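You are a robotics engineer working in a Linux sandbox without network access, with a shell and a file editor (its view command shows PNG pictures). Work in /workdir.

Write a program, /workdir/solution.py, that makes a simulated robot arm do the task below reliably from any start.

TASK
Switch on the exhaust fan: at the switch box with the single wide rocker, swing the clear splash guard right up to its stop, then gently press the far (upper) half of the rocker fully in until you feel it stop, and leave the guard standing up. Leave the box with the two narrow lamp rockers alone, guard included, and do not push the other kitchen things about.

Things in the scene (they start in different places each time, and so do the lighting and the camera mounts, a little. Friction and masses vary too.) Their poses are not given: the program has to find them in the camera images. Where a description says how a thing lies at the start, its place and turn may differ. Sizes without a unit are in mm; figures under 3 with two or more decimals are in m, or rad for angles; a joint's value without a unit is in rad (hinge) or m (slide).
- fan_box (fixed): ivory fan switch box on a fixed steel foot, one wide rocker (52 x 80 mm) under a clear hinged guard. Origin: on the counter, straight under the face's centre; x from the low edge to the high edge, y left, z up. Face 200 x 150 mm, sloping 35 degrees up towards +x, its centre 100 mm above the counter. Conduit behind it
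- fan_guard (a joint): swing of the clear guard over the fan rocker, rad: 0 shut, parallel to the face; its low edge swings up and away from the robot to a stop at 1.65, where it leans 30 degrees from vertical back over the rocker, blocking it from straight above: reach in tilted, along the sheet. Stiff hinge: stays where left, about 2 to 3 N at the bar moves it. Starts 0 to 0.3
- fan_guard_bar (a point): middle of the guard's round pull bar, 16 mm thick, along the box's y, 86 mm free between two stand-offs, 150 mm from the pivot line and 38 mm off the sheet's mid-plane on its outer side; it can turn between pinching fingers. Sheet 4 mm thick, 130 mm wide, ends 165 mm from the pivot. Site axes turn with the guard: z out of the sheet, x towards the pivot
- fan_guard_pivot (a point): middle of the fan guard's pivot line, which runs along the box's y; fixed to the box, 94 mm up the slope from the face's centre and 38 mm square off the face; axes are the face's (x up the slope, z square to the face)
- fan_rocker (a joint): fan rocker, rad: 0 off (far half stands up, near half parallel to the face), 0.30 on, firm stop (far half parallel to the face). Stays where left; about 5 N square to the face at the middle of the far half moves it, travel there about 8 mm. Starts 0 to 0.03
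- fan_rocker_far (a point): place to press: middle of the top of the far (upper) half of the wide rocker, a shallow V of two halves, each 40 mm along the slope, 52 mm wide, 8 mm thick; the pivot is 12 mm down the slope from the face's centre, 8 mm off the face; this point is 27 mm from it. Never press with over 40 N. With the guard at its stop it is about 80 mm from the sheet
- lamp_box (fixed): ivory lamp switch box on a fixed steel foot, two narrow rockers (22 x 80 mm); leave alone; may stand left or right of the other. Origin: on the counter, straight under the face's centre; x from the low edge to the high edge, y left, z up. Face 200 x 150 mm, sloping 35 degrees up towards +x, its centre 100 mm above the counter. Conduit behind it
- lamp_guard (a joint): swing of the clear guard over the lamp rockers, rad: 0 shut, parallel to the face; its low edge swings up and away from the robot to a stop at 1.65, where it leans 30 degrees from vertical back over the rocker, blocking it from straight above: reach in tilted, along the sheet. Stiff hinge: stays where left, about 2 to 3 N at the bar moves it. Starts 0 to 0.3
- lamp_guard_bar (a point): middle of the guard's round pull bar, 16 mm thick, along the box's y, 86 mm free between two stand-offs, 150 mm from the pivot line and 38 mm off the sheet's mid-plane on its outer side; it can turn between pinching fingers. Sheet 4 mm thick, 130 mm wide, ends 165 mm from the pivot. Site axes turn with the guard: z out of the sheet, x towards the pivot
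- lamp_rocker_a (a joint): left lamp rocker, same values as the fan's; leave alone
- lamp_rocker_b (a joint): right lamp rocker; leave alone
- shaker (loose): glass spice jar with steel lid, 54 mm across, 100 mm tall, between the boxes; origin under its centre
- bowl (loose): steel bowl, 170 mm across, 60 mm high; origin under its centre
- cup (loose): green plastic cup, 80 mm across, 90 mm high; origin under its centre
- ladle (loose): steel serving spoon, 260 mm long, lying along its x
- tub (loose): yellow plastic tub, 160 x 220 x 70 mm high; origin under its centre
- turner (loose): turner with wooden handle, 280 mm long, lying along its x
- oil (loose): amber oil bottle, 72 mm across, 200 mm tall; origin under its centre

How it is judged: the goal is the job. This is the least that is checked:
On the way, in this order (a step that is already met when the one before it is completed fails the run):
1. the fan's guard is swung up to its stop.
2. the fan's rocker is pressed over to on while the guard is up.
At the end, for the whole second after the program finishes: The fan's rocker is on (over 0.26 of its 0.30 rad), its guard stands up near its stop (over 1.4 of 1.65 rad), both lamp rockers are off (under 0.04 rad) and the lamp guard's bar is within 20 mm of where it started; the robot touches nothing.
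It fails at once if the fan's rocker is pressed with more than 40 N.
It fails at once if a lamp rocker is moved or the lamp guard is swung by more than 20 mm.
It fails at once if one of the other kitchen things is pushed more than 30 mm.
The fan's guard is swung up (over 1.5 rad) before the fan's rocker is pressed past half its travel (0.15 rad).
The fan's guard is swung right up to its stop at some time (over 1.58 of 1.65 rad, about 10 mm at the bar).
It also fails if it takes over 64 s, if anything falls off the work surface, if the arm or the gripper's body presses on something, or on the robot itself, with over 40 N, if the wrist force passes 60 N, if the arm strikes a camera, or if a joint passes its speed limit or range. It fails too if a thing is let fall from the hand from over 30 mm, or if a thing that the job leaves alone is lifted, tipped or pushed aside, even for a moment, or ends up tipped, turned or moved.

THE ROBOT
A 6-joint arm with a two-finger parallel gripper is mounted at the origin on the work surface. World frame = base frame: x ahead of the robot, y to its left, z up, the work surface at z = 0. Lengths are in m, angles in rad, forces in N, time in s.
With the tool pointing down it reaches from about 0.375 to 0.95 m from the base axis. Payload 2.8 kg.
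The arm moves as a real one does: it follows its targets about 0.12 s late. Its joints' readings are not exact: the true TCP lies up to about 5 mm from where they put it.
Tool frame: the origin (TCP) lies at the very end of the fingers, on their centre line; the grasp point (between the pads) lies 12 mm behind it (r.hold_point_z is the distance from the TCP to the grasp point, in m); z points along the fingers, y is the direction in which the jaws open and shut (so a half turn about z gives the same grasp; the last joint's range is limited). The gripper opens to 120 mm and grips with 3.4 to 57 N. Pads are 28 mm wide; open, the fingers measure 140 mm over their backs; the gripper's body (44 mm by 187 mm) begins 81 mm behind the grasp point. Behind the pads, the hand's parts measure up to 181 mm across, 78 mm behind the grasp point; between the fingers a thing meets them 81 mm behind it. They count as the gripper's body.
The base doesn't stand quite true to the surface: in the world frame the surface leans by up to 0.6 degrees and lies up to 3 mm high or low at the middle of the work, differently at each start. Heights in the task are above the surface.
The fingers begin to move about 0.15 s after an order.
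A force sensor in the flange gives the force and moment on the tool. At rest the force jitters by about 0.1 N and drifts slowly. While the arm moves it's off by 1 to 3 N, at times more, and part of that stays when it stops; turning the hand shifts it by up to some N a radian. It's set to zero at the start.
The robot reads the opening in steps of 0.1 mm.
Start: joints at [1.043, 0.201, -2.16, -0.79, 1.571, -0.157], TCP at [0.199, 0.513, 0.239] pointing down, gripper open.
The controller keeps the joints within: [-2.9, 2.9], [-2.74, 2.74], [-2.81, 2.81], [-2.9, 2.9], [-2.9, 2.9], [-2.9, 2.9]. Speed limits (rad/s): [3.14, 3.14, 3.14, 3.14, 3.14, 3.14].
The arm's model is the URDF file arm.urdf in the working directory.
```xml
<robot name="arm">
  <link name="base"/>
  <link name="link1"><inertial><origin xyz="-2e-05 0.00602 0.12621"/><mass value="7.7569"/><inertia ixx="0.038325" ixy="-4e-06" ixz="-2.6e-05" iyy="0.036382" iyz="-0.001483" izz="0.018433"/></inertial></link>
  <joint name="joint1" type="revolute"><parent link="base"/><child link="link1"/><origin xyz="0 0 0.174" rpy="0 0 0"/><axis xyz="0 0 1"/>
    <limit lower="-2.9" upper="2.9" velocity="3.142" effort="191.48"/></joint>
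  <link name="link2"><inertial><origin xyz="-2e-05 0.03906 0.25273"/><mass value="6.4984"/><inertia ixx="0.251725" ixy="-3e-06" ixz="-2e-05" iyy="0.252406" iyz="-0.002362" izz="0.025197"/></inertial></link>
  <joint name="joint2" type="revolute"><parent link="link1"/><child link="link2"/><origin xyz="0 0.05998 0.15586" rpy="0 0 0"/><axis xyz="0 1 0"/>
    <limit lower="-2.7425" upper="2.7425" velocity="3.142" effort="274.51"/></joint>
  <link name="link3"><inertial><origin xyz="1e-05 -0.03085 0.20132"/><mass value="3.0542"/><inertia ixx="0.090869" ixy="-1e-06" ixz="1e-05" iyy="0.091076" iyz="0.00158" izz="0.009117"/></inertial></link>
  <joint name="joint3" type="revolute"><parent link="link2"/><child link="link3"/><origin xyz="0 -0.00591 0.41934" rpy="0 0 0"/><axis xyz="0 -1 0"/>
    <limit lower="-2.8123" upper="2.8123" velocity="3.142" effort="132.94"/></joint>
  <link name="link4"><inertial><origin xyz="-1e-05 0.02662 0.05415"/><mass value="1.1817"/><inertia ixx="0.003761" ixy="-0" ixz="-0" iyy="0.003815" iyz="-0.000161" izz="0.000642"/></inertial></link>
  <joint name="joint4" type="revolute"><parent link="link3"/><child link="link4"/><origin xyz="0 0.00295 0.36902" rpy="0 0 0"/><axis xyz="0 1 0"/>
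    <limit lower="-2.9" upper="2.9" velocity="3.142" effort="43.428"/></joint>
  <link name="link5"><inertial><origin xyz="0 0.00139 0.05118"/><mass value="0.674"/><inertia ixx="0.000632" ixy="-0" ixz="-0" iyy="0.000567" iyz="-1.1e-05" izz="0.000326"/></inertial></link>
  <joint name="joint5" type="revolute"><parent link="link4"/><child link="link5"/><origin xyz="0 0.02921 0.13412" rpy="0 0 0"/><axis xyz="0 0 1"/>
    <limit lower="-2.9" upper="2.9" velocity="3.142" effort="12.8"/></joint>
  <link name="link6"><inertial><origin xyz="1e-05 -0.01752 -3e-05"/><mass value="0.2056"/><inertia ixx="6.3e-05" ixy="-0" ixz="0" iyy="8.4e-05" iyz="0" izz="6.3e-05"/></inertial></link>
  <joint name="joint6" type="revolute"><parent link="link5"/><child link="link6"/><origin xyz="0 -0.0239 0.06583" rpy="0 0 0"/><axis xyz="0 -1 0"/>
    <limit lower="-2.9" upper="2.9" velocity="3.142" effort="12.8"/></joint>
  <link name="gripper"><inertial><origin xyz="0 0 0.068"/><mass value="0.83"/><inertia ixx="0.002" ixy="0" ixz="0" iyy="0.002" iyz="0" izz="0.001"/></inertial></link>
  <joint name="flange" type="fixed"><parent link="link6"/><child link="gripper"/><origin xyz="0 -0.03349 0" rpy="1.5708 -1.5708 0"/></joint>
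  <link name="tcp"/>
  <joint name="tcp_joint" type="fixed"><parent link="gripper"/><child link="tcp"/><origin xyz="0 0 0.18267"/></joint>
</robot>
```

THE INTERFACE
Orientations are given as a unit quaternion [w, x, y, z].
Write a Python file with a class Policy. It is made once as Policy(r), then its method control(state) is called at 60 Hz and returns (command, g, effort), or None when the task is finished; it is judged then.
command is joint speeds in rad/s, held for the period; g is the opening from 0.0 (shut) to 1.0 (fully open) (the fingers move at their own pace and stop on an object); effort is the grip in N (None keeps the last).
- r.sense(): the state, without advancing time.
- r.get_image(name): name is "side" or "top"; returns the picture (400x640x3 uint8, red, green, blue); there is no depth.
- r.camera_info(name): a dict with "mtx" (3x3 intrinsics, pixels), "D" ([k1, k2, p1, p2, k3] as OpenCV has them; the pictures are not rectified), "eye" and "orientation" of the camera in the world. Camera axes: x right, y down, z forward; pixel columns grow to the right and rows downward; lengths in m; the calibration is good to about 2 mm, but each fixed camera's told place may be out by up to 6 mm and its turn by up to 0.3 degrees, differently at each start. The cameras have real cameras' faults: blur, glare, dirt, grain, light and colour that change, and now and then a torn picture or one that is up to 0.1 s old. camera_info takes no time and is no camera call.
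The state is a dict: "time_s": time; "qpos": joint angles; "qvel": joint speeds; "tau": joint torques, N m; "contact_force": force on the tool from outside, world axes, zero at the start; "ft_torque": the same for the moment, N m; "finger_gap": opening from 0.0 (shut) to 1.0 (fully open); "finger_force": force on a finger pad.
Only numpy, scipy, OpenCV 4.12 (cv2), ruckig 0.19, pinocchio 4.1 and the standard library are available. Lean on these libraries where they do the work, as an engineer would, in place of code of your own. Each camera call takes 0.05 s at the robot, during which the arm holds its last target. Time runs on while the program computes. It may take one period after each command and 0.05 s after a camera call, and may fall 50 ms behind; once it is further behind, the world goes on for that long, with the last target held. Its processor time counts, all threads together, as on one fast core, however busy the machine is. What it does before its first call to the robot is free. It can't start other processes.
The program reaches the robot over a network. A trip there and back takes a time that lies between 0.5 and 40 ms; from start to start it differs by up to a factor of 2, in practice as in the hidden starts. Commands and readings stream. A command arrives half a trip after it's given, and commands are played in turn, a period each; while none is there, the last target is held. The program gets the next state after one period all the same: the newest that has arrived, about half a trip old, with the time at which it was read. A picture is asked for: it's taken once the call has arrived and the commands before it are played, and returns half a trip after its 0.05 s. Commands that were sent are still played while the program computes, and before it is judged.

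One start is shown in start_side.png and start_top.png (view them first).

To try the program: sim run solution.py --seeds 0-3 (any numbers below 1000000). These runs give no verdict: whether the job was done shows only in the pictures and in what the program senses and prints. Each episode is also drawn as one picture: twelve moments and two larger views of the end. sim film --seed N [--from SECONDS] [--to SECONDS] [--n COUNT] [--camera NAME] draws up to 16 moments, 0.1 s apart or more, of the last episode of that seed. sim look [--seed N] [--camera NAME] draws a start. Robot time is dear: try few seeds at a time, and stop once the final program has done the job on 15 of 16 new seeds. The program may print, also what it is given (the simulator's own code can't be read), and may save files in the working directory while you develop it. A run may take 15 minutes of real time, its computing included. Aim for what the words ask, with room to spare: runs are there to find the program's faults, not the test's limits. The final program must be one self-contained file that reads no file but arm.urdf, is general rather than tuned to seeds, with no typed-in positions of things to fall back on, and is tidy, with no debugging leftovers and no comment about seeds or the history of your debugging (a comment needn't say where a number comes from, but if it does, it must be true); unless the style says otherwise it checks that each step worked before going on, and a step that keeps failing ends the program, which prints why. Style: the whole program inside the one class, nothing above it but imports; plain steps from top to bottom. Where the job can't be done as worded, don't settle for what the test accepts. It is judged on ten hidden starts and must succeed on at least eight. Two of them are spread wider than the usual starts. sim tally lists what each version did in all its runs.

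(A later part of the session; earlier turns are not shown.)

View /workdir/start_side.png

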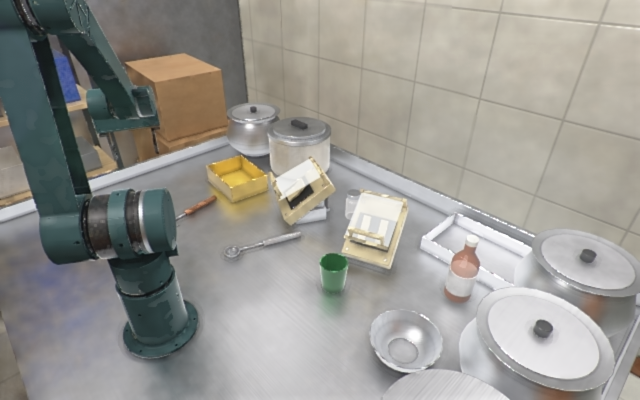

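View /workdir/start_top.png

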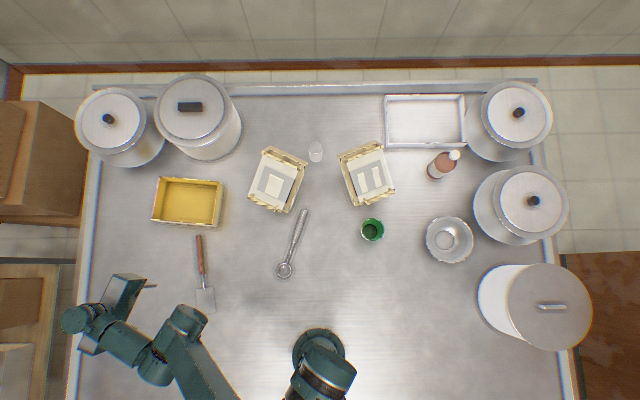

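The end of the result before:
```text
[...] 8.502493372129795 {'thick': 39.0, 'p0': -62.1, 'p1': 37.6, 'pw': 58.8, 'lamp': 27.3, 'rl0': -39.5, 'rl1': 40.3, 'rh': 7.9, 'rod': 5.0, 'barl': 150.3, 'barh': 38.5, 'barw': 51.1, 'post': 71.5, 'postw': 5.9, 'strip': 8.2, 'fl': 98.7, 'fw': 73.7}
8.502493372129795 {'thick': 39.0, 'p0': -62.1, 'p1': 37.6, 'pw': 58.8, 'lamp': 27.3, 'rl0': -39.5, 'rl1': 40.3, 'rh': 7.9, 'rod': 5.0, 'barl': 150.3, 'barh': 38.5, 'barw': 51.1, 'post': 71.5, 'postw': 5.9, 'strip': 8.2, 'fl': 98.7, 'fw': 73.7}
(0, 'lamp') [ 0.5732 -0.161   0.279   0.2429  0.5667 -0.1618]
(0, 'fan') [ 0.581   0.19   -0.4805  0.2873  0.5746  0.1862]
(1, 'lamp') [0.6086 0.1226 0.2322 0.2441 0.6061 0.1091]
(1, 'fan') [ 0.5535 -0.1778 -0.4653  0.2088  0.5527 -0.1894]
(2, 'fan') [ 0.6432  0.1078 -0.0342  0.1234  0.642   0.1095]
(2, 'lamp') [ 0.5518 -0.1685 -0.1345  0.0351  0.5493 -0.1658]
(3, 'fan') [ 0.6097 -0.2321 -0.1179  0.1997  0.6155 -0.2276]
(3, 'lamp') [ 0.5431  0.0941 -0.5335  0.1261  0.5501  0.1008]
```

```bash
cd /workdir; cat > solution.py <<'E'
import cv2
import numpy as np
import pinocchio as pin
import ruckig
from scipy.spatial.transform import Rotation


class Policy:
    """Find the fan's switch box, swing its guard up by the bar and press its rocker on.

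    A box is described by [x, y, z, yaw] of its face's centre. Points on it are in face axes:
    u up the slope, y to the left, n square to the face. A profile is an outline in (u, n).
    """

    DT = 1 / 60
    ATTEMPTS = 3

    SLOPE = np.radians(35)
    FACE_HEIGHT = 0.100
    GUARD_PIVOT = np.array([0.094, 0.038])
    GUARD_STOP = 1.65
    BAR = np.array([-0.150, 0.038])          # from the pivot, guard shut
    BAR_THICKNESS = 0.016
    ROCKER_PIVOT = np.array([-0.012, 0.008])
    ROCKER_ON = 0.30
    PRESS_POINT = np.array([0.012, 0.016])   # on top of the far half, rocker on

    FULL_OPENING = 0.120
    BAR_OPENING = 0.052
    RELEASE_OPENING = 0.040
    GRASP_DEPTH = 0.014                      # from the finger tips to the bar's centre
    PRESS_LEAN = np.radians(28)              # a hand's lean is from vertical, towards the low edge
    STOP_FORCE = 10.0
    PRESS_FORCE = 13.0

    class Failure(Exception):
        """A step that did not work and ends the program."""

    def __init__(self, r):
        cv2.setNumThreads(1)
        self.r = r
        self.model = pin.buildModelFromUrdf("arm.urdf")
        self.data = self.model.createData()
        self.tcp = self.model.getFrameId("tcp")
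        self.opening, self.effort = self.FULL_OPENING, 10.0
        self.state = self.q = self.home = self.force_zero = self.box = None
        self.steps = self.job()

    def control(self, state):
        self.state = state
        try:
            return next(self.steps, None)
        except self.Failure as why:
            print(f"Gave up: {why}.")
            return None

    # ------------------------------------------------------------------ the job

    def job(self):
        yield from self.settle(0.3)
        self.home = self.q.copy()

        self.box, guard = yield from self.find_fan_box()

        for _ in range(self.ATTEMPTS):
            if (yield from self.grasp_bar(guard)):
                at_stop, guard = yield from self.swing_guard(guard)
            else:
                at_stop = False
            yield from self.release_bar()
            if at_stop:
                break
            yield from self.go_home()
            guard, _ = self.read_guard_and_rocker()
        else:
            raise self.Failure("the guard could not be swung up to its stop")

        yield from self.reach_in()
        for shift in (0.0, 0.008, -0.008):
            pressed = yield from self.press_rocker(shift)
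            if pressed:
                break
        yield from self.reach_out()
        yield from self.go_home()
        if not pressed:
            raise self.Failure("the rocker was not felt to go over to its stop")

        guard, rocker = self.read_guard_and_rocker()
        print(f"Seen at the end: guard {guard:.2f} rad, rocker {rocker:.2f} rad.")
        if guard < self.GUARD_STOP - 0.2 or rocker < self.ROCKER_ON / 2:
            raise self.Failure("the cameras do not show the guard up and the rocker on")
        print("The fan is on and its guard stands up.")

    def find_fan_box(self):
        """Return the fan's box and the angle of its guard."""
        for _ in range(self.ATTEMPTS):
            views = self.look()
            found = self.recognise_fan_box(views)
            if found is not None:
                return found
            yield from self.settle(0.5)
        raise self.Failure("the fan's box was not recognised in the pictures")

    def grasp_bar(self, guard):
        """Come down round the bar and pinch it. Return whether it is held."""
        grasp = self.bar_pose(guard)
        self.opening, self.effort = self.BAR_OPENING, 8.0
        yield from self.move_joints(self.backed_off(grasp, 0.16))
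        yield from self.move_line(self.backed_off(grasp, 0.04), 0.10)
        yield from self.settle(0.3)

        # Touching the sheet just short of the goal still leaves the bar between the pads.
        way_in = grasp.rotation[:, 2]
        travel = yield from self.feel_along(way_in, 0.04, 0.020, 6.0)
        if travel[-1, 0] < 0.030:
            print("The fingers met something before they were round the bar.")
            return False

        # The hand gives way sideways while the jaws shut, so that it centres on the bar.
        self.opening = 0.0
        jaws = grasp.rotation[:, 1]
        pose = self.pose()
        for tick in range(round(1.6 / self.DT)):
            self.effort = 8.0 if tick * self.DT < 1.1 else 22.0
            pose.translation += jaws * self.give_way(jaws, 1.0, 0.0010)
            yield self.command(self.solve(pose))
        if not self.holds_bar():
            print("The jaws did not shut on the bar.")
            return False
        return True

    def swing_guard(self, guard):
        """Lead the bar round the pivot until the stop is felt. Return (at stop, angle reached)."""
        offset = self.pose().translation - self.bar_pose(guard).translation
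        axis = self.face_axes(self.box[3])[:, 1]
        pivot = self.on_face(self.GUARD_PIVOT)
        rate, stalled = 0.0, 0.0
        while stalled < 0.15:
            if not self.holds_bar() or guard > self.GUARD_STOP + 0.2:
                print("The bar slipped from the fingers.")
                return False, guard
            radial = self.on_face(self.bar_at(guard)) - pivot
            radial /= np.linalg.norm(radial)
            load = -self.force() @ np.cross(axis, radial)
            stalled = stalled + self.DT if load > self.STOP_FORCE else 0.0

            cruise = np.interp(self.GUARD_STOP - guard, [0.09, 0.30], [0.05, 0.40])
            wanted = cruise * np.clip(1.4 - load / self.STOP_FORCE, -0.2, 1.0)
            rate = min(wanted, rate + 0.6 * self.DT)
            guard += rate * self.DT

            for direction in (radial, axis):
                offset += direction * self.give_way(direction, 2.0, 0.0006)
            pose = self.bar_pose(guard)
            pose.translation += offset
            yield self.command(self.solve(pose))
        print(f"The guard stopped at {guard:.2f} rad.")
        return guard > self.GUARD_STOP - 0.13, guard

    def release_bar(self):
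        self.opening = max(self.opening, self.RELEASE_OPENING)
        for _ in range(round(2.0 / self.DT)):
            if self.gap() > self.opening - 0.003:
                break
            yield self.command(self.q)
        else:
            raise self.Failure("the fingers did not open")
        yield from self.move_line(self.backed_off(self.pose(), 0.075), 0.08)

    def reach_in(self):
        """Shut the fingers, pass over the raised guard and come down along its sheet."""
        self.opening, self.effort = 0.0, 30.0
        over, *below = self.way_to_rocker()
        yield from self.move_line(over, 0.20)
        if self.gap() > 0.004:
            raise self.Failure("the fingers did not shut")
        for pose in below:
            yield from self.move_line(pose, 0.12)

    def press_rocker(self, shift):
        """Press square to the face until it stops. Return whether that was the rocker's on stop."""
        standoff = 0.028
        start = self.press_pose(shift, standoff)
        yield from self.move_line(start, 0.05)
        yield from self.settle(0.4)
        way_in = -self.face_axes(self.box[3])[:, 2]
        travel = yield from self.feel_along(way_in, standoff + 0.014, 0.008, self.PRESS_FORCE)
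        yield from self.move_line(start, 0.05)

        depth, load = travel.T
        stroke = depth[-1] - depth[load < 2.0][-1]
        print(f"Pressed {stroke * 1e3:.1f} mm with up to {load.max():.1f} N.")
        return load[-1] > self.PRESS_FORCE and stroke > 0.005 and depth[-1] > standoff - 0.014

    def reach_out(self):
        for pose in reversed(self.way_to_rocker()):
            yield from self.move_line(pose, 0.15)

    def go_home(self):
        """Rise above a raised guard and swing back to the start, clear of both cameras' views."""
        pose = self.pose()
        pose.translation[2] = max(pose.translation[2], 0.41)
        yield from self.move_line(pose, 0.20)
        aside = self.pose(self.home)
        aside.translation[2] = 0.41
        yield from self.run_joints(self.solve(aside, self.home))
        yield from self.settle(0.3)

    # ------------------------------------------------------------------ poses at the box

    @staticmethod
    def turned(points, angle):
        c, s = np.cos(angle), np.sin(angle)
        return points @ np.array([[c, s], [-s, c]])

    def face_axes(self, yaw):
        return Rotation.from_euler("ZY", [yaw, -self.SLOPE]).as_matrix()

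    def on_face(self, point):
        return self.box[:3] + self.face_axes(self.box[3])[:, [0, 2]] @ point

    def bar_at(self, guard):
        return self.GUARD_PIVOT + self.turned(self.BAR, -guard)

    def hand_pose(self, point, lean, spin):
        """Finger tips at a face point; at spin 0 the jaws move along the box's y."""
        turn = Rotation.from_euler("ZYZ", [self.box[3], np.pi - lean, spin])
        return pin.SE3(turn.as_matrix(), self.on_face(point))

    def bar_pose(self, guard):
        """The hand leans over as the guard rises, which keeps the fingers off the sheet."""
        lean = np.radians(12) - 0.35 * guard
        return self.backed_off(self.hand_pose(self.bar_at(guard), lean, np.pi / 2), -self.GRASP_DEPTH)

    def press_pose(self, shift, height):
        return self.hand_pose(self.PRESS_POINT + (shift, height), self.PRESS_LEAN, 0.0)

    def way_to_rocker(self):
        """The hand leans only as it comes down: high up, the arm could not fold far enough."""
        over, beside = (self.turned(np.array(p), -self.SLOPE) for p in ([-0.11, 0.30], [-0.10, 0.18]))
        return [self.hand_pose(over, 0.0, 0.0),
                self.hand_pose(beside, np.radians(5), 0.0),
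                self.press_pose(0.0, 0.040)]

    @staticmethod
    def backed_off(pose, distance):
        return pin.SE3(pose.rotation, pose.translation - distance * pose.rotation[:, 2])

    # ------------------------------------------------------------------ moving and feeling

    def pose(self, q=None):
        pin.framesForwardKinematics(self.model, self.data, self.q if q is None else q)
        return self.data.oMf[self.tcp].copy()

    def solve(self, pose, guess=None):
        """Inverse kinematics, on the branch of the present joint targets."""
        q = (self.q if guess is None else guess).copy()
        for _ in range(100):
            error = pin.log6(self.pose(q).actInv(pose)).vector
            if np.linalg.norm(error) < 1e-6:
                if np.all(np.abs(q) < self.model.upperPositionLimit - 0.02):
                    return q
                break
            step = np.linalg.solve(pin.computeFrameJacobian(self.model, self.data, q, self.tcp), error)
            q += step * min(1.0, 0.2 / np.abs(step).max())
        raise self.Failure(f"the arm cannot reach {pose.translation.round(3)}")

    def command(self, q):
        speeds = np.clip((q - self.q) / self.DT, -2.5, 2.5)
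        self.q = self.q + speeds * self.DT
        return speeds, self.opening / self.FULL_OPENING, self.effort

    def gap(self):
        return self.state["finger_gap"] * self.FULL_OPENING

    def holds_bar(self):
        return abs(self.gap() - self.BAR_THICKNESS) < 0.005

    def force(self):
        return self.state["contact_force"] - self.force_zero

    def give_way(self, direction, deadband, gain):
        """One period's travel in answer to the force along a direction."""
        force = self.force() @ direction
        return gain * (force - np.clip(force, -deadband, deadband)) * self.DT

    def settle(self, seconds):
        """Stand still, touching nothing, and zero the force."""
        forces = []
        for _ in range(round(seconds / self.DT)):
            yield np.zeros(6), self.opening / self.FULL_OPENING, self.effort
            forces.append(self.state["contact_force"])
        self.force_zero = np.mean(forces[-5:], axis=0)
        if self.q is None:
            self.q = np.array(self.state["qpos"])

    def profile(self, start, goal, speed, acceleration):
        """Jerk-limited positions from start to goal, one a period; stops on a collision."""
        n = len(start)
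        plan, path = ruckig.InputParameter(n), ruckig.Trajectory(n)
        plan.current_position, plan.target_position = list(start), list(goal)
        plan.max_velocity, plan.max_acceleration = [speed] * n, [acceleration] * n
        plan.max_jerk = [5 * acceleration] * n
        plan.synchronization = ruckig.Synchronization.Phase
        ruckig.Ruckig(n).calculate(plan, path)
        for t in np.arange(self.DT, path.duration + self.DT, self.DT):
            if np.linalg.norm(self.force()) > 25.0:
                raise self.Failure("the hand ran into something")
            yield np.array(path.at_time(min(t, path.duration))[0])

    def run_joints(self, goal):
        for q in self.profile(self.q, goal, 1.2, 2.5):
            yield self.command(q)

    def move_joints(self, pose):
        yield from self.run_joints(self.solve(pose))

    def move_line(self, goal, speed):
        start = self.pose()
        shift = goal.translation - start.translation
        turn = pin.log3(start.rotation.T @ goal.rotation)
        duration = max(np.linalg.norm(shift) / speed, np.linalg.norm(turn) / 1.0, 0.01)
        for share, in self.profile([0.0], [1.0], 1 / duration, 3 / duration):
            pose = pin.SE3(start.rotation @ pin.exp3(share * turn), start.translation + share * shift)
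            yield self.command(self.solve(pose))

    def feel_along(self, direction, reach, speed, limit):
        """Advance, slower as the load grows, until it stays over the limit or the reach is used up.

        Return the depth and the load of every period.
        """
        start = self.pose()
        origin = self.pose(self.state["qpos"]).translation
        advance, stalled, record = 0.0, 0.0, []
        while advance < reach and stalled < 0.15:
            load = -self.force() @ direction
            stalled = stalled + self.DT if load > limit else 0.0
            record.append(((self.pose(self.state["qpos"]).translation - origin) @ direction, load))
            advance += speed * np.clip(1.2 - load / limit, -0.5, 1.0) * self.DT
            yield self.command(self.solve(pin.SE3(start.rotation, start.translation + advance * direction)))
        return np.array(record)

    # ------------------------------------------------------------------ seeing

    def look(self):
        """The top and side views, rectified, as log brightness and log yellowness."""
        views = []
        for name in ("top", "side"):
            info = self.r.camera_info(name)
            rgb = np.median([self.r.get_image(name) for _ in range(5)], axis=0).astype(np.float32)
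            rgb = np.log(cv2.undistort(rgb, info["mtx"], info["D"]) + 25)
            axes = Rotation.from_quat(info["orientation"], scalar_first=True).as_matrix()
            views.append({"picture": np.dstack([rgb.mean(2), rgb[..., 0] + rgb[..., 1] - 2 * rgb[..., 2]]),
                          "eye": info["eye"], "matrix": info["mtx"] @ axes.T})
        return views

    @staticmethod
    def project(view, points):
        rays = (points - view["eye"]) @ view["matrix"].T
        return rays[..., :2] / rays[..., 2:]

    def recognise_fan_box(self, views):
        """Fit both boxes. Return the fan's box and guard angle, or None if in doubt."""
        fits = []
        for box in self.search_boxes(views[0], 3):
            windows = [self.window(view, box, 0.13) for view in views]
            kind = min(("fan", "lamp"), key=lambda k: self.misfit(windows[:1], k, [box], 0.15, 0.0, 1.2))
            boxes, guard = self.fit_box(windows, kind, box)
            fan, lamp = (self.misfit(windows, k, boxes, guard, 0.0) for k in ("fan", "lamp"))
            fits.append((min(fan, lamp), lamp - fan, boxes, guard))
        print([(round(f[0], 3), round(f[1], 3)) for f in fits])
        lamp, fan = sorted(sorted(fits, key=lambda f: f[0])[:2], key=lambda f: f[1])
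        misfit, lead, self.seen_boxes, guard = fan
        if misfit > 0.85 or lead < 0 or lamp[1] > 0 or not -0.1 < guard < 0.45:
            return None
        return self.triangulate(views, self.seen_boxes), max(guard, 0.0)

    def read_guard_and_rocker(self):
        """The fan's guard and rocker angles that best match new pictures."""
        windows = [self.window(view, box, 0.21) for view, box in zip(self.look(), self.seen_boxes)]
        guard = min(np.arange(0.0, 1.76, 0.025),
                    key=lambda a: self.misfit(windows, "fan", self.seen_boxes, a, self.ROCKER_ON / 2))
        rocker = min(np.linspace(0.0, self.ROCKER_ON, 7),
                     key=lambda a: self.misfit(windows, "fan", self.seen_boxes, guard, a))
        return guard, rocker

    def search_boxes(self, view, count):
        """The places within the arm's reach that correlate best with a box's face."""
        u, y = np.mgrid[-0.114:0.115:0.012, -0.09:0.091:0.012].reshape(2, -1)
        face = (abs(u) < 0.100) & (abs(y) < 0.075)
        along_rockers = abs(u - self.ROCKER_PIVOT[0])
        plate = (along_rockers < 0.050) & (abs(y) < 0.060)
        samples = np.c_[u, y, 0.008 * plate]
        ivory = np.array([face & (~plate | (across & (along_rockers < 0.040)))
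                          for across in (abs(y) < 0.026, abs(abs(y) - 0.028) < 0.011)], np.float32)

        def correlate(values, patterns):
            patterns = patterns - patterns.mean(1, keepdims=True)
            patterns /= patterns.std(1, keepdims=True) * patterns.shape[1]
            return patterns @ values.T / np.hypot(values.std(1), 0.03)

        places = np.mgrid[0.35:0.90:0.008, -0.55:0.55:0.008].reshape(2, -1).T
        places = np.c_[places, np.full(len(places), self.FACE_HEIGHT)]
        centres = np.float32((places - view["eye"]) @ view["matrix"].T)
        picture = cv2.GaussianBlur(view["picture"], (0, 0), 1.0)
        yaws = np.radians(np.arange(-64, 65, 8))
        scores = []
        for yaw in yaws:
            spread = np.float32(samples @ self.face_axes(yaw).T @ view["matrix"].T)
            col, row, depth = (centres[:, i, None] + spread[:, i] for i in range(3))
            seen = cv2.remap(picture, col / depth, row / depth, cv2.INTER_LINEAR)
            scores.append((correlate(seen[:, face, 0], ivory[:, face]) + correlate(seen[..., 1], ivory)).max(0))

        best, best_yaw, boxes = np.max(scores, axis=0), yaws[np.argmax(scores, axis=0)], []
        for _ in range(count):
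            i = best.argmax()
            boxes.append(np.r_[places[i], best_yaw[i]])
            best[np.linalg.norm(places - places[i], axis=1) < 0.14] = -np.inf
        return boxes

    def fit_box(self, windows, kind, box):
        """Gauss-Newton fit of yaw, guard angle and a place for each camera, as their errors differ."""
        def unpack(x):
            return [np.r_[place, self.FACE_HEIGHT, x[0]] for place in x[2:].reshape(2, 2)], x[1]

        def residuals(x, blur):
            return self.residuals(windows, kind, *unpack(x), 0.0, blur)

        x = np.r_[box[3], 0.15, box[:2], box[:2]]
        steps = np.diag([0.015, 0.015, 0.001, 0.001, 0.001, 0.001])
        for blur in (1.6, 0.7):
            for _ in range(5):
                slopes = np.array([residuals(x + d, blur) - residuals(x - d, blur) for d in steps]).T / 2
                step = -steps @ np.linalg.lstsq(slopes, residuals(x, blur), rcond=None)[0]
                gain = min((0, 1, 2, 4), key=lambda k: np.linalg.norm(residuals(x + k * step, blur)))
                if gain == 0:
                    break
                x = x + gain * step
        return unpack(x)

    def triangulate(self, views, boxes):
        """The face's centre nearest to both lines of sight and to its known height."""
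        weight = np.diag([0.0, 0.0, 4.0])
        pull = weight @ [0.0, 0.0, self.FACE_HEIGHT]
        for view, box in zip(views, boxes):
            ray = box[:3] - view["eye"]
            across = np.eye(3) - np.outer(ray, ray) / (ray @ ray)
            weight, pull = weight + across, pull + across @ box[:3]
        return np.r_[np.linalg.solve(weight, pull), boxes[0][3]]

    def window(self, view, box, height):
        """The part of a view that holds a box up to a height off its face."""
        corners = np.array([(u, y, n) for u in (-0.11, 0.11) for y in (-0.085, 0.085) for n in (-0.045, height)])
        pixels = self.project(view, corners @ self.face_axes(box[3]).T + box[:3])
        size = np.array(view["picture"].shape[1::-1])
        low = np.clip(pixels.min(0) - 4, 0, size - 16).astype(int)
        high = np.clip(pixels.max(0) + 4, low + 16, size).astype(int)
        return {**view, "corner": low, "picture": view["picture"][low[1]:high[1], low[0]:high[0]]}

    def misfit(self, *args):
        """The share of the pictures' detail that the model leaves unexplained."""
        return np.sum(self.residuals(*args) ** 2)

    def residuals(self, windows, kind, boxes, guard, rocker, blur=0.7):
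        """Picture minus model, band-passed; colours and shading are fitted, so the light may vary."""
        def detail(image, sigma):
            image = cv2.GaussianBlur(image, (0, 0), sigma)
            return np.float64(image - cv2.GaussianBlur(image, (0, 0), 3.0)).reshape(-1, image.shape[2])

        parts, result = self.box_parts(kind, guard, rocker), []
        for window, box in zip(windows, boxes):
            seen = detail(window["picture"], blur)
            layers = detail(self.draw(window, parts, box), np.hypot(blur, 0.6))
            colours = np.linalg.solve(layers.T @ layers + 1e-3 * np.eye(layers.shape[1]), layers.T @ seen)
            result.append((seen - layers @ colours).ravel() / np.linalg.norm(seen))
        return np.concatenate(result) / np.sqrt(len(windows))

    def box_parts(self, kind, guard, rocker):
        """A box as prisms along y, back to front: (profile, centre y, half width, material)."""
        def oblong(u0, u1, n0, n1):
            return np.array([[u0, n0], [u1, n0], [u1, n1], [u0, n1]])

        def disc(radius):
            angles = np.arange(8) * np.pi / 4
            return radius * np.c_[np.cos(angles), np.sin(angles)]

        def on_guard(profile):
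            return self.GUARD_PIVOT + self.turned(profile, -guard)

        far = self.ROCKER_PIVOT + self.turned(oblong(0, 0.040, 0, 0.008), self.ROCKER_ON - rocker)
        near = self.ROCKER_PIVOT + self.turned(oblong(-0.040, 0, 0, 0.008), -rocker)
        rockers = [(0, 0.026)] if kind == "fan" else [(0.028, 0.011), (-0.028, 0.011)]
        post = oblong(0.088, 0.100, 0, 0.044)
        standoff = on_guard(oblong(-0.156, -0.144, 0, 0.038))
        return [(oblong(-0.099, 0.099, -0.039, 0), 0, 0.074, "ivory"),
                (oblong(-0.062, 0.038, 0, 0.001), 0, 0.059, "plate"),
                *[(half, y, width, "ivory") for y, width in rockers for half in (far, near)],
                (post, 0.067, 0.005, "ivory"),
                (on_guard(oblong(-0.165, 0, -0.002, 0.002)), 0, 0.065, "sheet"),
                (on_guard(disc(0.005)), 0, 0.065, "ivory"),
                (post, -0.067, 0.005, "ivory"),
                (on_guard(oblong(-0.165, -0.157, -0.003, 0.003)), 0, 0.065, "ivory"),
                (standoff, 0.048, 0.005, "ivory"),
                (standoff, -0.048, 0.005, "ivory"),
                (on_guard(self.BAR + disc(0.008)), 0, 0.052, "ivory")]

    def draw(self, window, parts, box):
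        """Layers whose weighted sum gives the picture: ivory, its normals, plate, sheet, overlaps."""
        zoom, bits = 3, 4
        height, width = window["picture"].shape[:2]
        ivory = np.zeros((height * zoom, width * zoom, 4), np.uint8)
        plate, sheet = np.zeros((2, height * zoom, width * zoom), np.uint8)
        axes = self.face_axes(box[3])
        eye = (window["eye"] - box[:3]) @ axes
        for profile, y, half, material in parts:
            k = len(profile)
            corners = np.array([(u, side, n) for side in (y - half, y + half) for u, n in profile])
            pixels = self.project(window, corners @ axes.T + box[:3]) - window["corner"]
            pixels = np.int32(np.round(((pixels + 0.5) * zoom - 0.5) * 2 ** bits))
            edges = np.roll(profile, -1, axis=0) - profile
            edges /= np.linalg.norm(edges, axis=1, keepdims=True)
            faces = [(list(range(k)), (0, -1, 0)), (list(range(k, 2 * k)), (0, 1, 0))]
            faces += [([i, (i + 1) % k, (i + 1) % k + k, i + k], (dn, 0, -du)) for i, (du, dn) in enumerate(edges)]
            for outline, normal in faces:
                if (eye - corners[outline[0]]) @ normal <= 0:
                    continue
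                cv2.fillConvexPoly(sheet, pixels[outline], 255 * (material == "sheet"), shift=bits)
                if material != "sheet":
                    shade = (255, *(127.0 + 127.0 * c for c in normal)) if material == "ivory" else (0, 0, 0, 0)
                    cv2.fillConvexPoly(ivory, pixels[outline], shade, shift=bits)
                    cv2.fillConvexPoly(plate, pixels[outline], 255 * (material == "plate"), shift=bits)
        ivory, plate, sheet = (np.float32(cv2.resize(layer, (width, height), interpolation=cv2.INTER_AREA)) / 255
                               for layer in (ivory, plate, sheet))
        return np.dstack([ivory, plate, sheet, sheet * ivory[..., 0], sheet * plate])
E
cat > kin.py <<'E'
# offline kinematic dry run over a range of box poses
import numpy as np, itertools, pinocchio as pin
from solution import Policy
home=np.array([1.043,0.201,-2.16,-0.79,1.571,-0.157])
for x,y,yaw in itertools.product((.48,.54,.70),(-.28,-.1,.1,.28),(-.7,0,.7)):
    p=Policy(None);p.q=home.copy();p.home=home;p.box=np.array([x,y,.1,yaw]);p.force_zero=np.zeros(3)
    p.state=dict(contact_force=np.zeros(3),finger_gap=0,qpos=home)
    def seq():
        g=p.bar_pose(0)
        yield from p.move_joints(p.backed_off(g,.16)); ph[0]=1
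        yield from p.move_line(g,.1)
        for a in np.arange(0,1.66,.4/60): yield p.command(p.solve(p.bar_pose(a)))
        yield from p.move_line(p.backed_off(p.pose(),.075),.08); ph[0]=2
        yield from p.reach_in(); yield from p.move_line(p.press_pose(0,0),.05);yield from p.move_line(p.press_pose(0,.028),.05); yield from p.reach_out(); ph[0]=3; yield from p.go_home()
    ph=[0];Q=[];V=[];j4=[];z=[];clr=[];P=[]
    try:
        for c in seq():
            Q.append(p.q);V.append(abs(c[0]).max());T=p.pose();j4.append(p.data.oMi[4].translation.copy());z.append(T.translation[2]);P.append(ph[0])
            if ph[0]>=2:
                e=p.on_face(p.GUARD_PIVOT+p.turned(np.array([-.165,0]),-1.65));ay=p.face_axes(yaw)[:,1]
                E=e+np.linspace(-.065,.065,7)[:,None]*ay;H=T.translation-np.linspace(0,.28,29)[:,None]*T.rotation[:,2]
                clr.append(np.linalg.norm(E[:,None]-H,axis=2).min())
        m=''
    except p.Failure as e: m='FAIL %d %s'%(ph[0],e)
    if not Q: print(x,y,yaw,m);continue
    Q=np.array(Q);j4=np.array(j4);z=np.array(z);P=np.array(P)
    print(x,y,yaw,'q3 %.2f q4 %.2f q5 %.2f..%.2f q6 %.2f..%.2f v %.2f r4 %.3f z4 %.3f z0 %.3f clr %.3f T %.1f'%(Q[:,2].min(),Q[:,3].min(),Q[:,4].min(),Q[:,4].max(),Q[:,5].min(),Q[:,5].max(),max(V),np.hypot(*j4[:,:2].T).min(),j4[:,2].min(),z[P==0].min(),min(clr or [0]),len(Q)/60),m)
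E
python3 kin.py
```

```text
0.48 -0.28 -0.7 q3 -2.62 q4 -1.82 q5 1.50..1.58 q6 -2.87..-0.16 v 1.20 r4 0.193 z4 0.310 z0 0.238 clr 0.067 T 11.5 FAIL 2 the arm cannot reach [ 0.411 -0.222  0.399]
0.48 -0.28 0 q3 -2.56 q4 -1.63 q5 1.36..1.74 q6 -2.87..-0.16 v 1.20 r4 0.218 z4 0.324 z0 0.238 clr 0.067 T 11.4 FAIL 2 the arm cannot reach [ 0.451 -0.28   0.395]
0.48 -0.28 0.7 FAIL 0 the arm cannot reach [ 0.388 -0.357  0.273]
0.48 -0.1 -0.7 q3 -2.74 q4 -2.36 q5 1.37..1.67 q6 -2.78..-0.16 v 1.73 r4 0.154 z4 0.244 z0 0.238 clr 0.063 T 24.5 
0.48 -0.1 0 q3 -2.79 q4 -1.58 q5 1.57..1.68 q6 -2.14..-0.16 v 1.20 r4 0.131 z4 0.379 z0 0.238 clr 0.000 T 3.5 FAIL 1 the arm cannot reach [ 0.38  -0.1    0.178]
0.48 -0.1 0.7 FAIL 0 the arm cannot reach [ 0.388 -0.177  0.273]
0.48 0.1 -0.7 q3 -2.61 q4 -2.04 q5 1.18..1.78 q6 -2.29..-0.16 v 1.28 r4 0.208 z4 0.270 z0 0.238 clr 0.063 T 23.7 
0.48 0.1 0 q3 -2.79 q4 -1.60 q5 1.56..1.57 q6 -1.53..-0.16 v 1.20 r4 0.132 z4 0.380 z0 0.238 clr 0.000 T 3.0 FAIL 1 the arm cannot reach [0.379 0.1   0.185]
0.48 0.1 0.7 q3 -2.74 q4 -1.82 q5 1.37..1.74 q6 -2.87..-0.16 v 1.20 r4 0.152 z4 0.325 z0 0.238 clr 0.067 T 11.4 FAIL 2 the arm cannot reach [0.457 0.081 0.395]
0.48 0.28 -0.7 q3 -2.32 q4 -1.54 q5 1.10..1.86 q6 -1.91..-0.16 v 1.20 r4 0.322 z4 0.300 z0 0.238 clr 0.063 T 23.1 
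0.48 0.28 0 q3 -2.56 q4 -2.11 q5 1.35..1.68 q6 -2.73..-0.16 v 1.34 r4 0.220 z4 0.246 z0 0.238 clr 0.063 T 24.2 
0.48 0.28 0.7 q3 -2.62 q4 -1.79 q5 1.44..1.67 q6 -2.88..-0.16 v 1.20 r4 0.192 z4 0.313 z0 0.238 clr 0.067 T 11.3 FAIL 2 the arm cannot reach [0.435 0.242 0.397]
0.54 -0.28 -0.7 q3 -2.47 q4 -1.68 q5 1.51..1.60 q6 -2.87..-0.16 v 1.20 r4 0.247 z4 0.310 z0 0.238 clr 0.067 T 11.5 FAIL 2 the arm cannot reach [ 0.467 -0.218  0.399]
0.54 -0.28 0 q3 -2.43 q4 -1.55 q5 1.38..1.73 q6 -2.87..-0.16 v 1.20 r4 0.264 z4 0.321 z0 0.238 clr 0.067 T 11.3 FAIL 2 the arm cannot reach [ 0.507 -0.28   0.395]
0.54 -0.28 0.7 FAIL 0 the arm cannot reach [ 0.448 -0.357  0.273]
0.54 -0.1 -0.7 q3 -2.58 q4 -2.14 q5 1.36..1.68 q6 -2.74..-0.16 v 1.37 r4 0.212 z4 0.246 z0 0.238 clr 0.063 T 24.5 
0.54 -0.1 0 q3 -2.64 q4 -1.81 q5 1.43..1.67 q6 -2.87..-0.16 v 1.20 r4 0.186 z4 0.314 z0 0.238 clr 0.067 T 11.3 FAIL 2 the arm cannot reach [ 0.483 -0.1    0.397]
0.54 -0.1 0.7 FAIL 0 the arm cannot reach [ 0.448 -0.177  0.273]
0.54 0.1 -0.7 q3 -2.46 q4 -1.89 q5 1.19..1.78 q6 -2.32..-0.16 v 1.20 r4 0.260 z4 0.268 z0 0.238 clr 0.063 T 23.7 
0.54 0.1 0 q3 -2.64 q4 -1.84 q5 1.50..1.58 q6 -2.88..-0.16 v 1.20 r4 0.187 z4 0.310 z0 0.238 clr 0.067 T 11.3 FAIL 2 the arm cannot reach [0.448 0.1   0.399]
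0.54 0.1 0.7 q3 -2.58 q4 -1.66 q5 1.37..1.74 q6 -2.88..-0.16 v 1.20 r4 0.211 z4 0.324 z0 0.238 clr 0.067 T 11.4 FAIL 2 the arm cannot reach [0.517 0.081 0.395]
0.54 0.28 -0.7 q3 -2.19 q4 -1.48 q5 1.11..1.86 q6 -1.98..-0.16 v 1.20 r4 0.348 z4 0.295 z0 0.238 clr 0.063 T 23.2 
0.54 0.28 0 q3 -2.43 q4 -1.98 q5 1.37..1.67 q6 -2.78..-0.16 v 1.20 r4 0.266 z4 0.244 z0 0.238 clr 0.063 T 24.3 
0.54 0.28 0.7 q3 -2.47 q4 -1.64 q5 1.43..1.67 q6 -2.86..-0.16 v 1.20 r4 0.246 z4 0.314 z0 0.238 clr 0.067 T 11.3 FAIL 2 the arm cannot reach [0.499 0.245 0.396]
0.7 -0.28 -0.7 q3 -2.16 q4 -1.35 q5 1.52..1.64 q6 -2.88..-0.16 v 1.20 r4 0.348 z4 0.311 z0 0.238 clr 0.067 T 11.6 FAIL 2 the arm cannot reach [ 0.617 -0.21   0.4  ]
0.7 -0.28 0 q3 -2.16 q4 -1.31 q5 1.40..1.69 q6 -2.88..-0.16 v 1.20 r4 0.348 z4 0.317 z0 0.238 clr 0.067 T 11.3 FAIL 2 the arm cannot reach [ 0.656 -0.28   0.396]
0.7 -0.28 0.7 FAIL 0 the arm cannot reach [ 0.608 -0.357  0.273]
0.7 -0.1 -0.7 q3 -2.16 q4 -1.71 q5 1.33..1.71 q6 -2.68..-0.16 v 1.20 r4 0.348 z4 0.248 z0 0.238 clr 0.063 T 24.4 
0.7 -0.1 0 q3 -2.21 q4 -1.45 q5 1.45..1.64 q6 -2.87..-0.16 v 1.20 r4 0.341 z4 0.312 z0 0.238 clr 0.067 T 11.2 FAIL 2 the arm cannot reach [ 0.637 -0.1    0.397]
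0.7 -0.1 0.7 q3 -2.16 q4 -1.19 q5 1.29..1.77 q6 -2.87..-0.16 v 1.20 r4 0.348 z4 0.334 z0 0.238 clr 0.070 T 11.3 FAIL 2 the arm cannot reach [ 0.695 -0.104  0.393]
0.7 0.1 -0.7 q3 -2.16 q4 -1.55 q5 1.21..1.79 q6 -2.37..-0.16 v 1.20 r4 0.348 z4 0.265 z0 0.238 clr 0.063 T 23.8 
0.7 0.1 0 q3 -2.21 q4 -1.47 q5 1.50..1.58 q6 -2.87..-0.16 v 1.20 r4 0.342 z4 0.310 z0 0.238 clr 0.067 T 11.2 FAIL 2 the arm cannot reach [0.61  0.1   0.399]
0.7 0.1 0.7 q3 -2.16 q4 -1.33 q5 1.36..1.73 q6 -2.87..-0.16 v 1.20 r4 0.348 z4 0.323 z0 0.238 clr 0.067 T 11.3 FAIL 2 the arm cannot reach [0.678 0.082 0.395]
0.7 0.28 -0.7 q3 -2.16 q4 -1.27 q5 1.13..1.85 q6 -2.10..-0.16 v 1.20 r4 0.348 z4 0.285 z0 0.238 clr 0.063 T 23.4 
0.7 0.28 0 q3 -2.16 q4 -1.67 q5 1.42..1.66 q6 -2.86..-0.16 v 1.20 r4 0.348 z4 0.242 z0 0.238 clr 0.063 T 24.4 
0.7 0.28 0.7 q3 -2.16 q4 -1.32 q5 1.41..1.68 q6 -2.87..-0.16 v 1.20 r4 0.348 z4 0.315 z0 0.238 clr 0.067 T 11.2 FAIL 2 the arm cannot reach [0.663 0.249 0.396]
```

```bash
cd /workdir; python3 - <<'E'
s=open('solution.py').read()
s=s.replace('''        """Finger tips at a face point; at spin 0 the jaws move along the box's y."""
        turn = Rotation.from_euler("ZYZ", [self.box[3], np.pi - lean, spin])''','''        """Finger tips at a face point; at spin 0 the jaws move along the box's y."""
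        turn = Rotation.from_euler("ZYZ", [self.box[3], np.pi - lean, np.pi + spin])''')
s=s.replace('''        lean = np.radians(12) - 0.35 * guard
        return self.backed_off(self.hand_pose(self.bar_at(guard), lean, np.pi / 2), -self.GRASP_DEPTH)
''','''        x, y, _, yaw = self.box
        lean = np.radians(np.interp(np.hypot(x, y), [0.48, 0.56], [2, 12])) - 0.35 * guard
        spin = np.copysign(np.pi / 2, yaw - np.arctan2(y, x))   # the grasp further from joint 6's limit
        return self.backed_off(self.hand_pose(self.bar_at(guard), lean, spin), -self.GRASP_DEPTH)
''')
open('solution.py','w').write(s)
E
python3 kin.py
cat > devtail.py <<'E'


import pickle as _pk, time as _t
_Base = Policy
class Policy(_Base):
    def __init__(s, r):
        s.log=[]; s.shots=[]; s.name='logs/%d.pkl'%_t.time_ns()
        class R:
            def camera_info(_, n): i=r.camera_info(n); s.shots.append((n,i,[])); return i
            def get_image(_, n): im=r.get_image(n); s.shots[-1][2].append(im); return im
        _Base.__init__(s, R())
    def control(s, st):
        c=_Base.control(s, st)
        g=s.steps; names=[]
        while g is not None and g.gi_frame is not None: names.append(g.gi_code.co_name); g=g.gi_yieldfrom
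        s.log.append((st, None if s.q is None else s.q.copy(), s.force_zero, '/'.join(names[1:])))
        if c is None:
            print('box', s.box, getattr(s,'seen_boxes',None), st['time_s'])
            _pk.dump(dict(log=s.log,shots=s.shots,box=s.box),open(s.name,'wb'))
        return c
E
mkdir -p logs
```

```text
0.48 -0.28 -0.7 q3 -2.61 q4 -2.22 q5 1.56..1.65 q6 -1.56..0.02 v 1.49 r4 0.196 z4 0.238 z0 0.238 clr 0.063 T 24.2 
0.48 -0.28 0 q3 -2.55 q4 -1.98 q5 1.36..1.94 q6 -0.85..1.04 v 1.23 r4 0.221 z4 0.265 z0 0.238 clr 0.063 T 24.5 
0.48 -0.28 0.7 q3 -2.32 q4 -1.27 q5 1.22..2.06 q6 -1.65..0.42 v 1.26 r4 0.322 z4 0.334 z0 0.238 clr 0.063 T 24.6 
0.48 -0.1 -0.7 q3 -2.69 q4 -2.36 q5 1.37..1.75 q6 -1.36..0.42 v 1.73 r4 0.187 z4 0.244 z0 0.238 clr 0.063 T 23.6 
0.48 -0.1 0 q3 -2.75 q4 -2.40 q5 1.38..1.81 q6 -0.50..1.32 v 1.86 r4 0.170 z4 0.247 z0 0.238 clr 0.063 T 23.9 
0.48 -0.1 0.7 q3 -2.61 q4 -1.75 q5 1.18..2.05 q6 -1.35..0.81 v 1.33 r4 0.220 z4 0.305 z0 0.238 clr 0.063 T 24.1 
0.48 0.1 -0.7 q3 -2.59 q4 -2.04 q5 1.18..1.86 q6 -1.08..0.93 v 1.29 r4 0.224 z4 0.270 z0 0.238 clr 0.063 T 22.9 
0.48 0.1 0 q3 -2.74 q4 -2.46 q5 1.55..1.67 q6 -1.55..0.04 v 1.92 r4 0.172 z4 0.238 z0 0.238 clr 0.063 T 23.4 
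0.48 0.1 0.7 q3 -2.71 q4 -2.20 q5 1.30..1.95 q6 -0.87..1.12 v 1.58 r4 0.184 z4 0.266 z0 0.238 clr 0.063 T 23.3 
0.48 0.28 -0.7 q3 -2.32 q4 -1.54 q5 1.10..1.87 q6 -0.71..1.29 v 1.25 r4 0.322 z4 0.300 z0 0.238 clr 0.063 T 22.8 
0.48 0.28 0 q3 -2.55 q4 -2.11 q5 1.35..1.72 q6 -1.29..0.47 v 1.34 r4 0.222 z4 0.246 z0 0.238 clr 0.063 T 22.6 
0.48 0.28 0.7 q3 -2.61 q4 -2.17 q5 1.43..1.77 q6 -0.42..1.32 v 1.44 r4 0.195 z4 0.244 z0 0.238 clr 0.063 T 23.0 
0.54 -0.28 -0.7 q3 -2.47 q4 -2.05 q5 1.52..1.66 q6 -1.51..0.10 v 1.28 r4 0.247 z4 0.238 z0 0.238 clr 0.063 T 24.1 
0.54 -0.28 0 q3 -2.43 q4 -1.88 q5 1.38..1.91 q6 -0.76..1.08 v 1.20 r4 0.264 z4 0.259 z0 0.238 clr 0.063 T 24.4 
0.54 -0.28 0.7 q3 -2.19 q4 -1.25 q5 1.23..2.06 q6 -1.55..0.46 v 1.23 r4 0.348 z4 0.325 z0 0.238 clr 0.063 T 24.5 
0.54 -0.1 -0.7 q3 -2.56 q4 -2.14 q5 1.36..1.72 q6 -1.30..0.46 v 1.37 r4 0.218 z4 0.246 z0 0.238 clr 0.063 T 23.4 
0.54 -0.1 0 q3 -2.62 q4 -2.19 q5 1.43..1.78 q6 -0.43..1.31 v 1.47 r4 0.194 z4 0.245 z0 0.238 clr 0.063 T 23.8 
0.54 -0.1 0.7 q3 -2.46 q4 -1.66 q5 1.27..2.04 q6 -1.26..0.75 v 1.26 r4 0.262 z4 0.298 z0 0.238 clr 0.063 T 24.0 
0.54 0.1 -0.7 q3 -2.46 q4 -1.89 q5 1.19..1.80 q6 -1.01..0.90 v 1.23 r4 0.263 z4 0.268 z0 0.238 clr 0.063 T 22.8 
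0.54 0.1 0 q3 -2.62 q4 -2.24 q5 1.55..1.65 q6 -1.55..0.03 v 1.52 r4 0.195 z4 0.238 z0 0.238 clr 0.063 T 23.3 
0.54 0.1 0.7 q3 -2.56 q4 -2.00 q5 1.35..1.94 q6 -0.84..1.05 v 1.24 r4 0.217 z4 0.264 z0 0.238 clr 0.063 T 23.3 
0.54 0.28 -0.7 q3 -2.19 q4 -1.48 q5 1.11..1.86 q6 -0.73..1.23 v 1.22 r4 0.348 z4 0.295 z0 0.238 clr 0.063 T 22.8 
0.54 0.28 0 q3 -2.43 q4 -1.98 q5 1.37..1.71 q6 -1.31..0.42 v 1.20 r4 0.266 z4 0.244 z0 0.238 clr 0.063 T 22.7 
0.54 0.28 0.7 q3 -2.47 q4 -2.01 q5 1.43..1.78 q6 -0.45..1.29 v 1.23 r4 0.246 z4 0.245 z0 0.238 clr 0.063 T 23.0 
0.7 -0.28 -0.7 q3 -2.16 q4 -1.68 q5 1.45..1.68 q6 -1.41..0.24 v 1.20 r4 0.348 z4 0.240 z0 0.238 clr 0.063 T 23.8 
0.7 -0.28 0 q3 -2.16 q4 -1.61 q5 1.40..1.84 q6 -0.58..1.17 v 1.20 r4 0.348 z4 0.251 z0 0.238 clr 0.063 T 24.1 
0.7 -0.28 0.7 q3 -2.16 q4 -1.12 q5 1.25..2.05 q6 -1.36..0.55 v 1.20 r4 0.348 z4 0.308 z0 0.238 clr 0.063 T 24.2 
0.7 -0.1 -0.7 q3 -2.16 q4 -1.71 q5 1.33..1.73 q6 -1.22..0.52 v 1.20 r4 0.348 z4 0.248 z0 0.238 clr 0.063 T 23.3 
0.7 -0.1 0 q3 -2.21 q4 -1.79 q5 1.45..1.72 q6 -0.32..1.36 v 1.20 r4 0.341 z4 0.242 z0 0.238 clr 0.063 T 23.6 
0.7 -0.1 0.7 q3 -2.16 q4 -1.41 q5 1.29..2.01 q6 -1.12..0.77 v 1.20 r4 0.348 z4 0.286 z0 0.238 clr 0.063 T 23.8 
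0.7 0.1 -0.7 q3 -2.16 q4 -1.55 q5 1.21..1.79 q6 -0.98..0.85 v 1.20 r4 0.348 z4 0.265 z0 0.238 clr 0.063 T 22.9 
0.7 0.1 0 q3 -2.21 q4 -1.81 q5 1.56..1.65 q6 -1.56..0.02 v 1.20 r4 0.342 z4 0.238 z0 0.238 clr 0.063 T 23.3 
0.7 0.1 0.7 q3 -2.16 q4 -1.62 q5 1.36..1.92 q6 -0.80..1.02 v 1.20 r4 0.348 z4 0.262 z0 0.238 clr 0.063 T 23.3 
0.7 0.28 -0.7 q3 -2.16 q4 -1.27 q5 1.13..1.85 q6 -0.76..1.11 v 1.20 r4 0.348 z4 0.285 z0 0.238 clr 0.063 T 22.9 
0.7 0.28 0 q3 -2.16 q4 -1.67 q5 1.42..1.69 q6 -1.36..0.31 v 1.20 r4 0.348 z4 0.242 z0 0.238 clr 0.063 T 22.8 
0.7 0.28 0.7 q3 -2.16 q4 -1.63 q5 1.41..1.81 q6 -0.51..1.22 v 1.20 r4 0.348 z4 0.248 z0 0.238 clr 0.063 T 23.0
```

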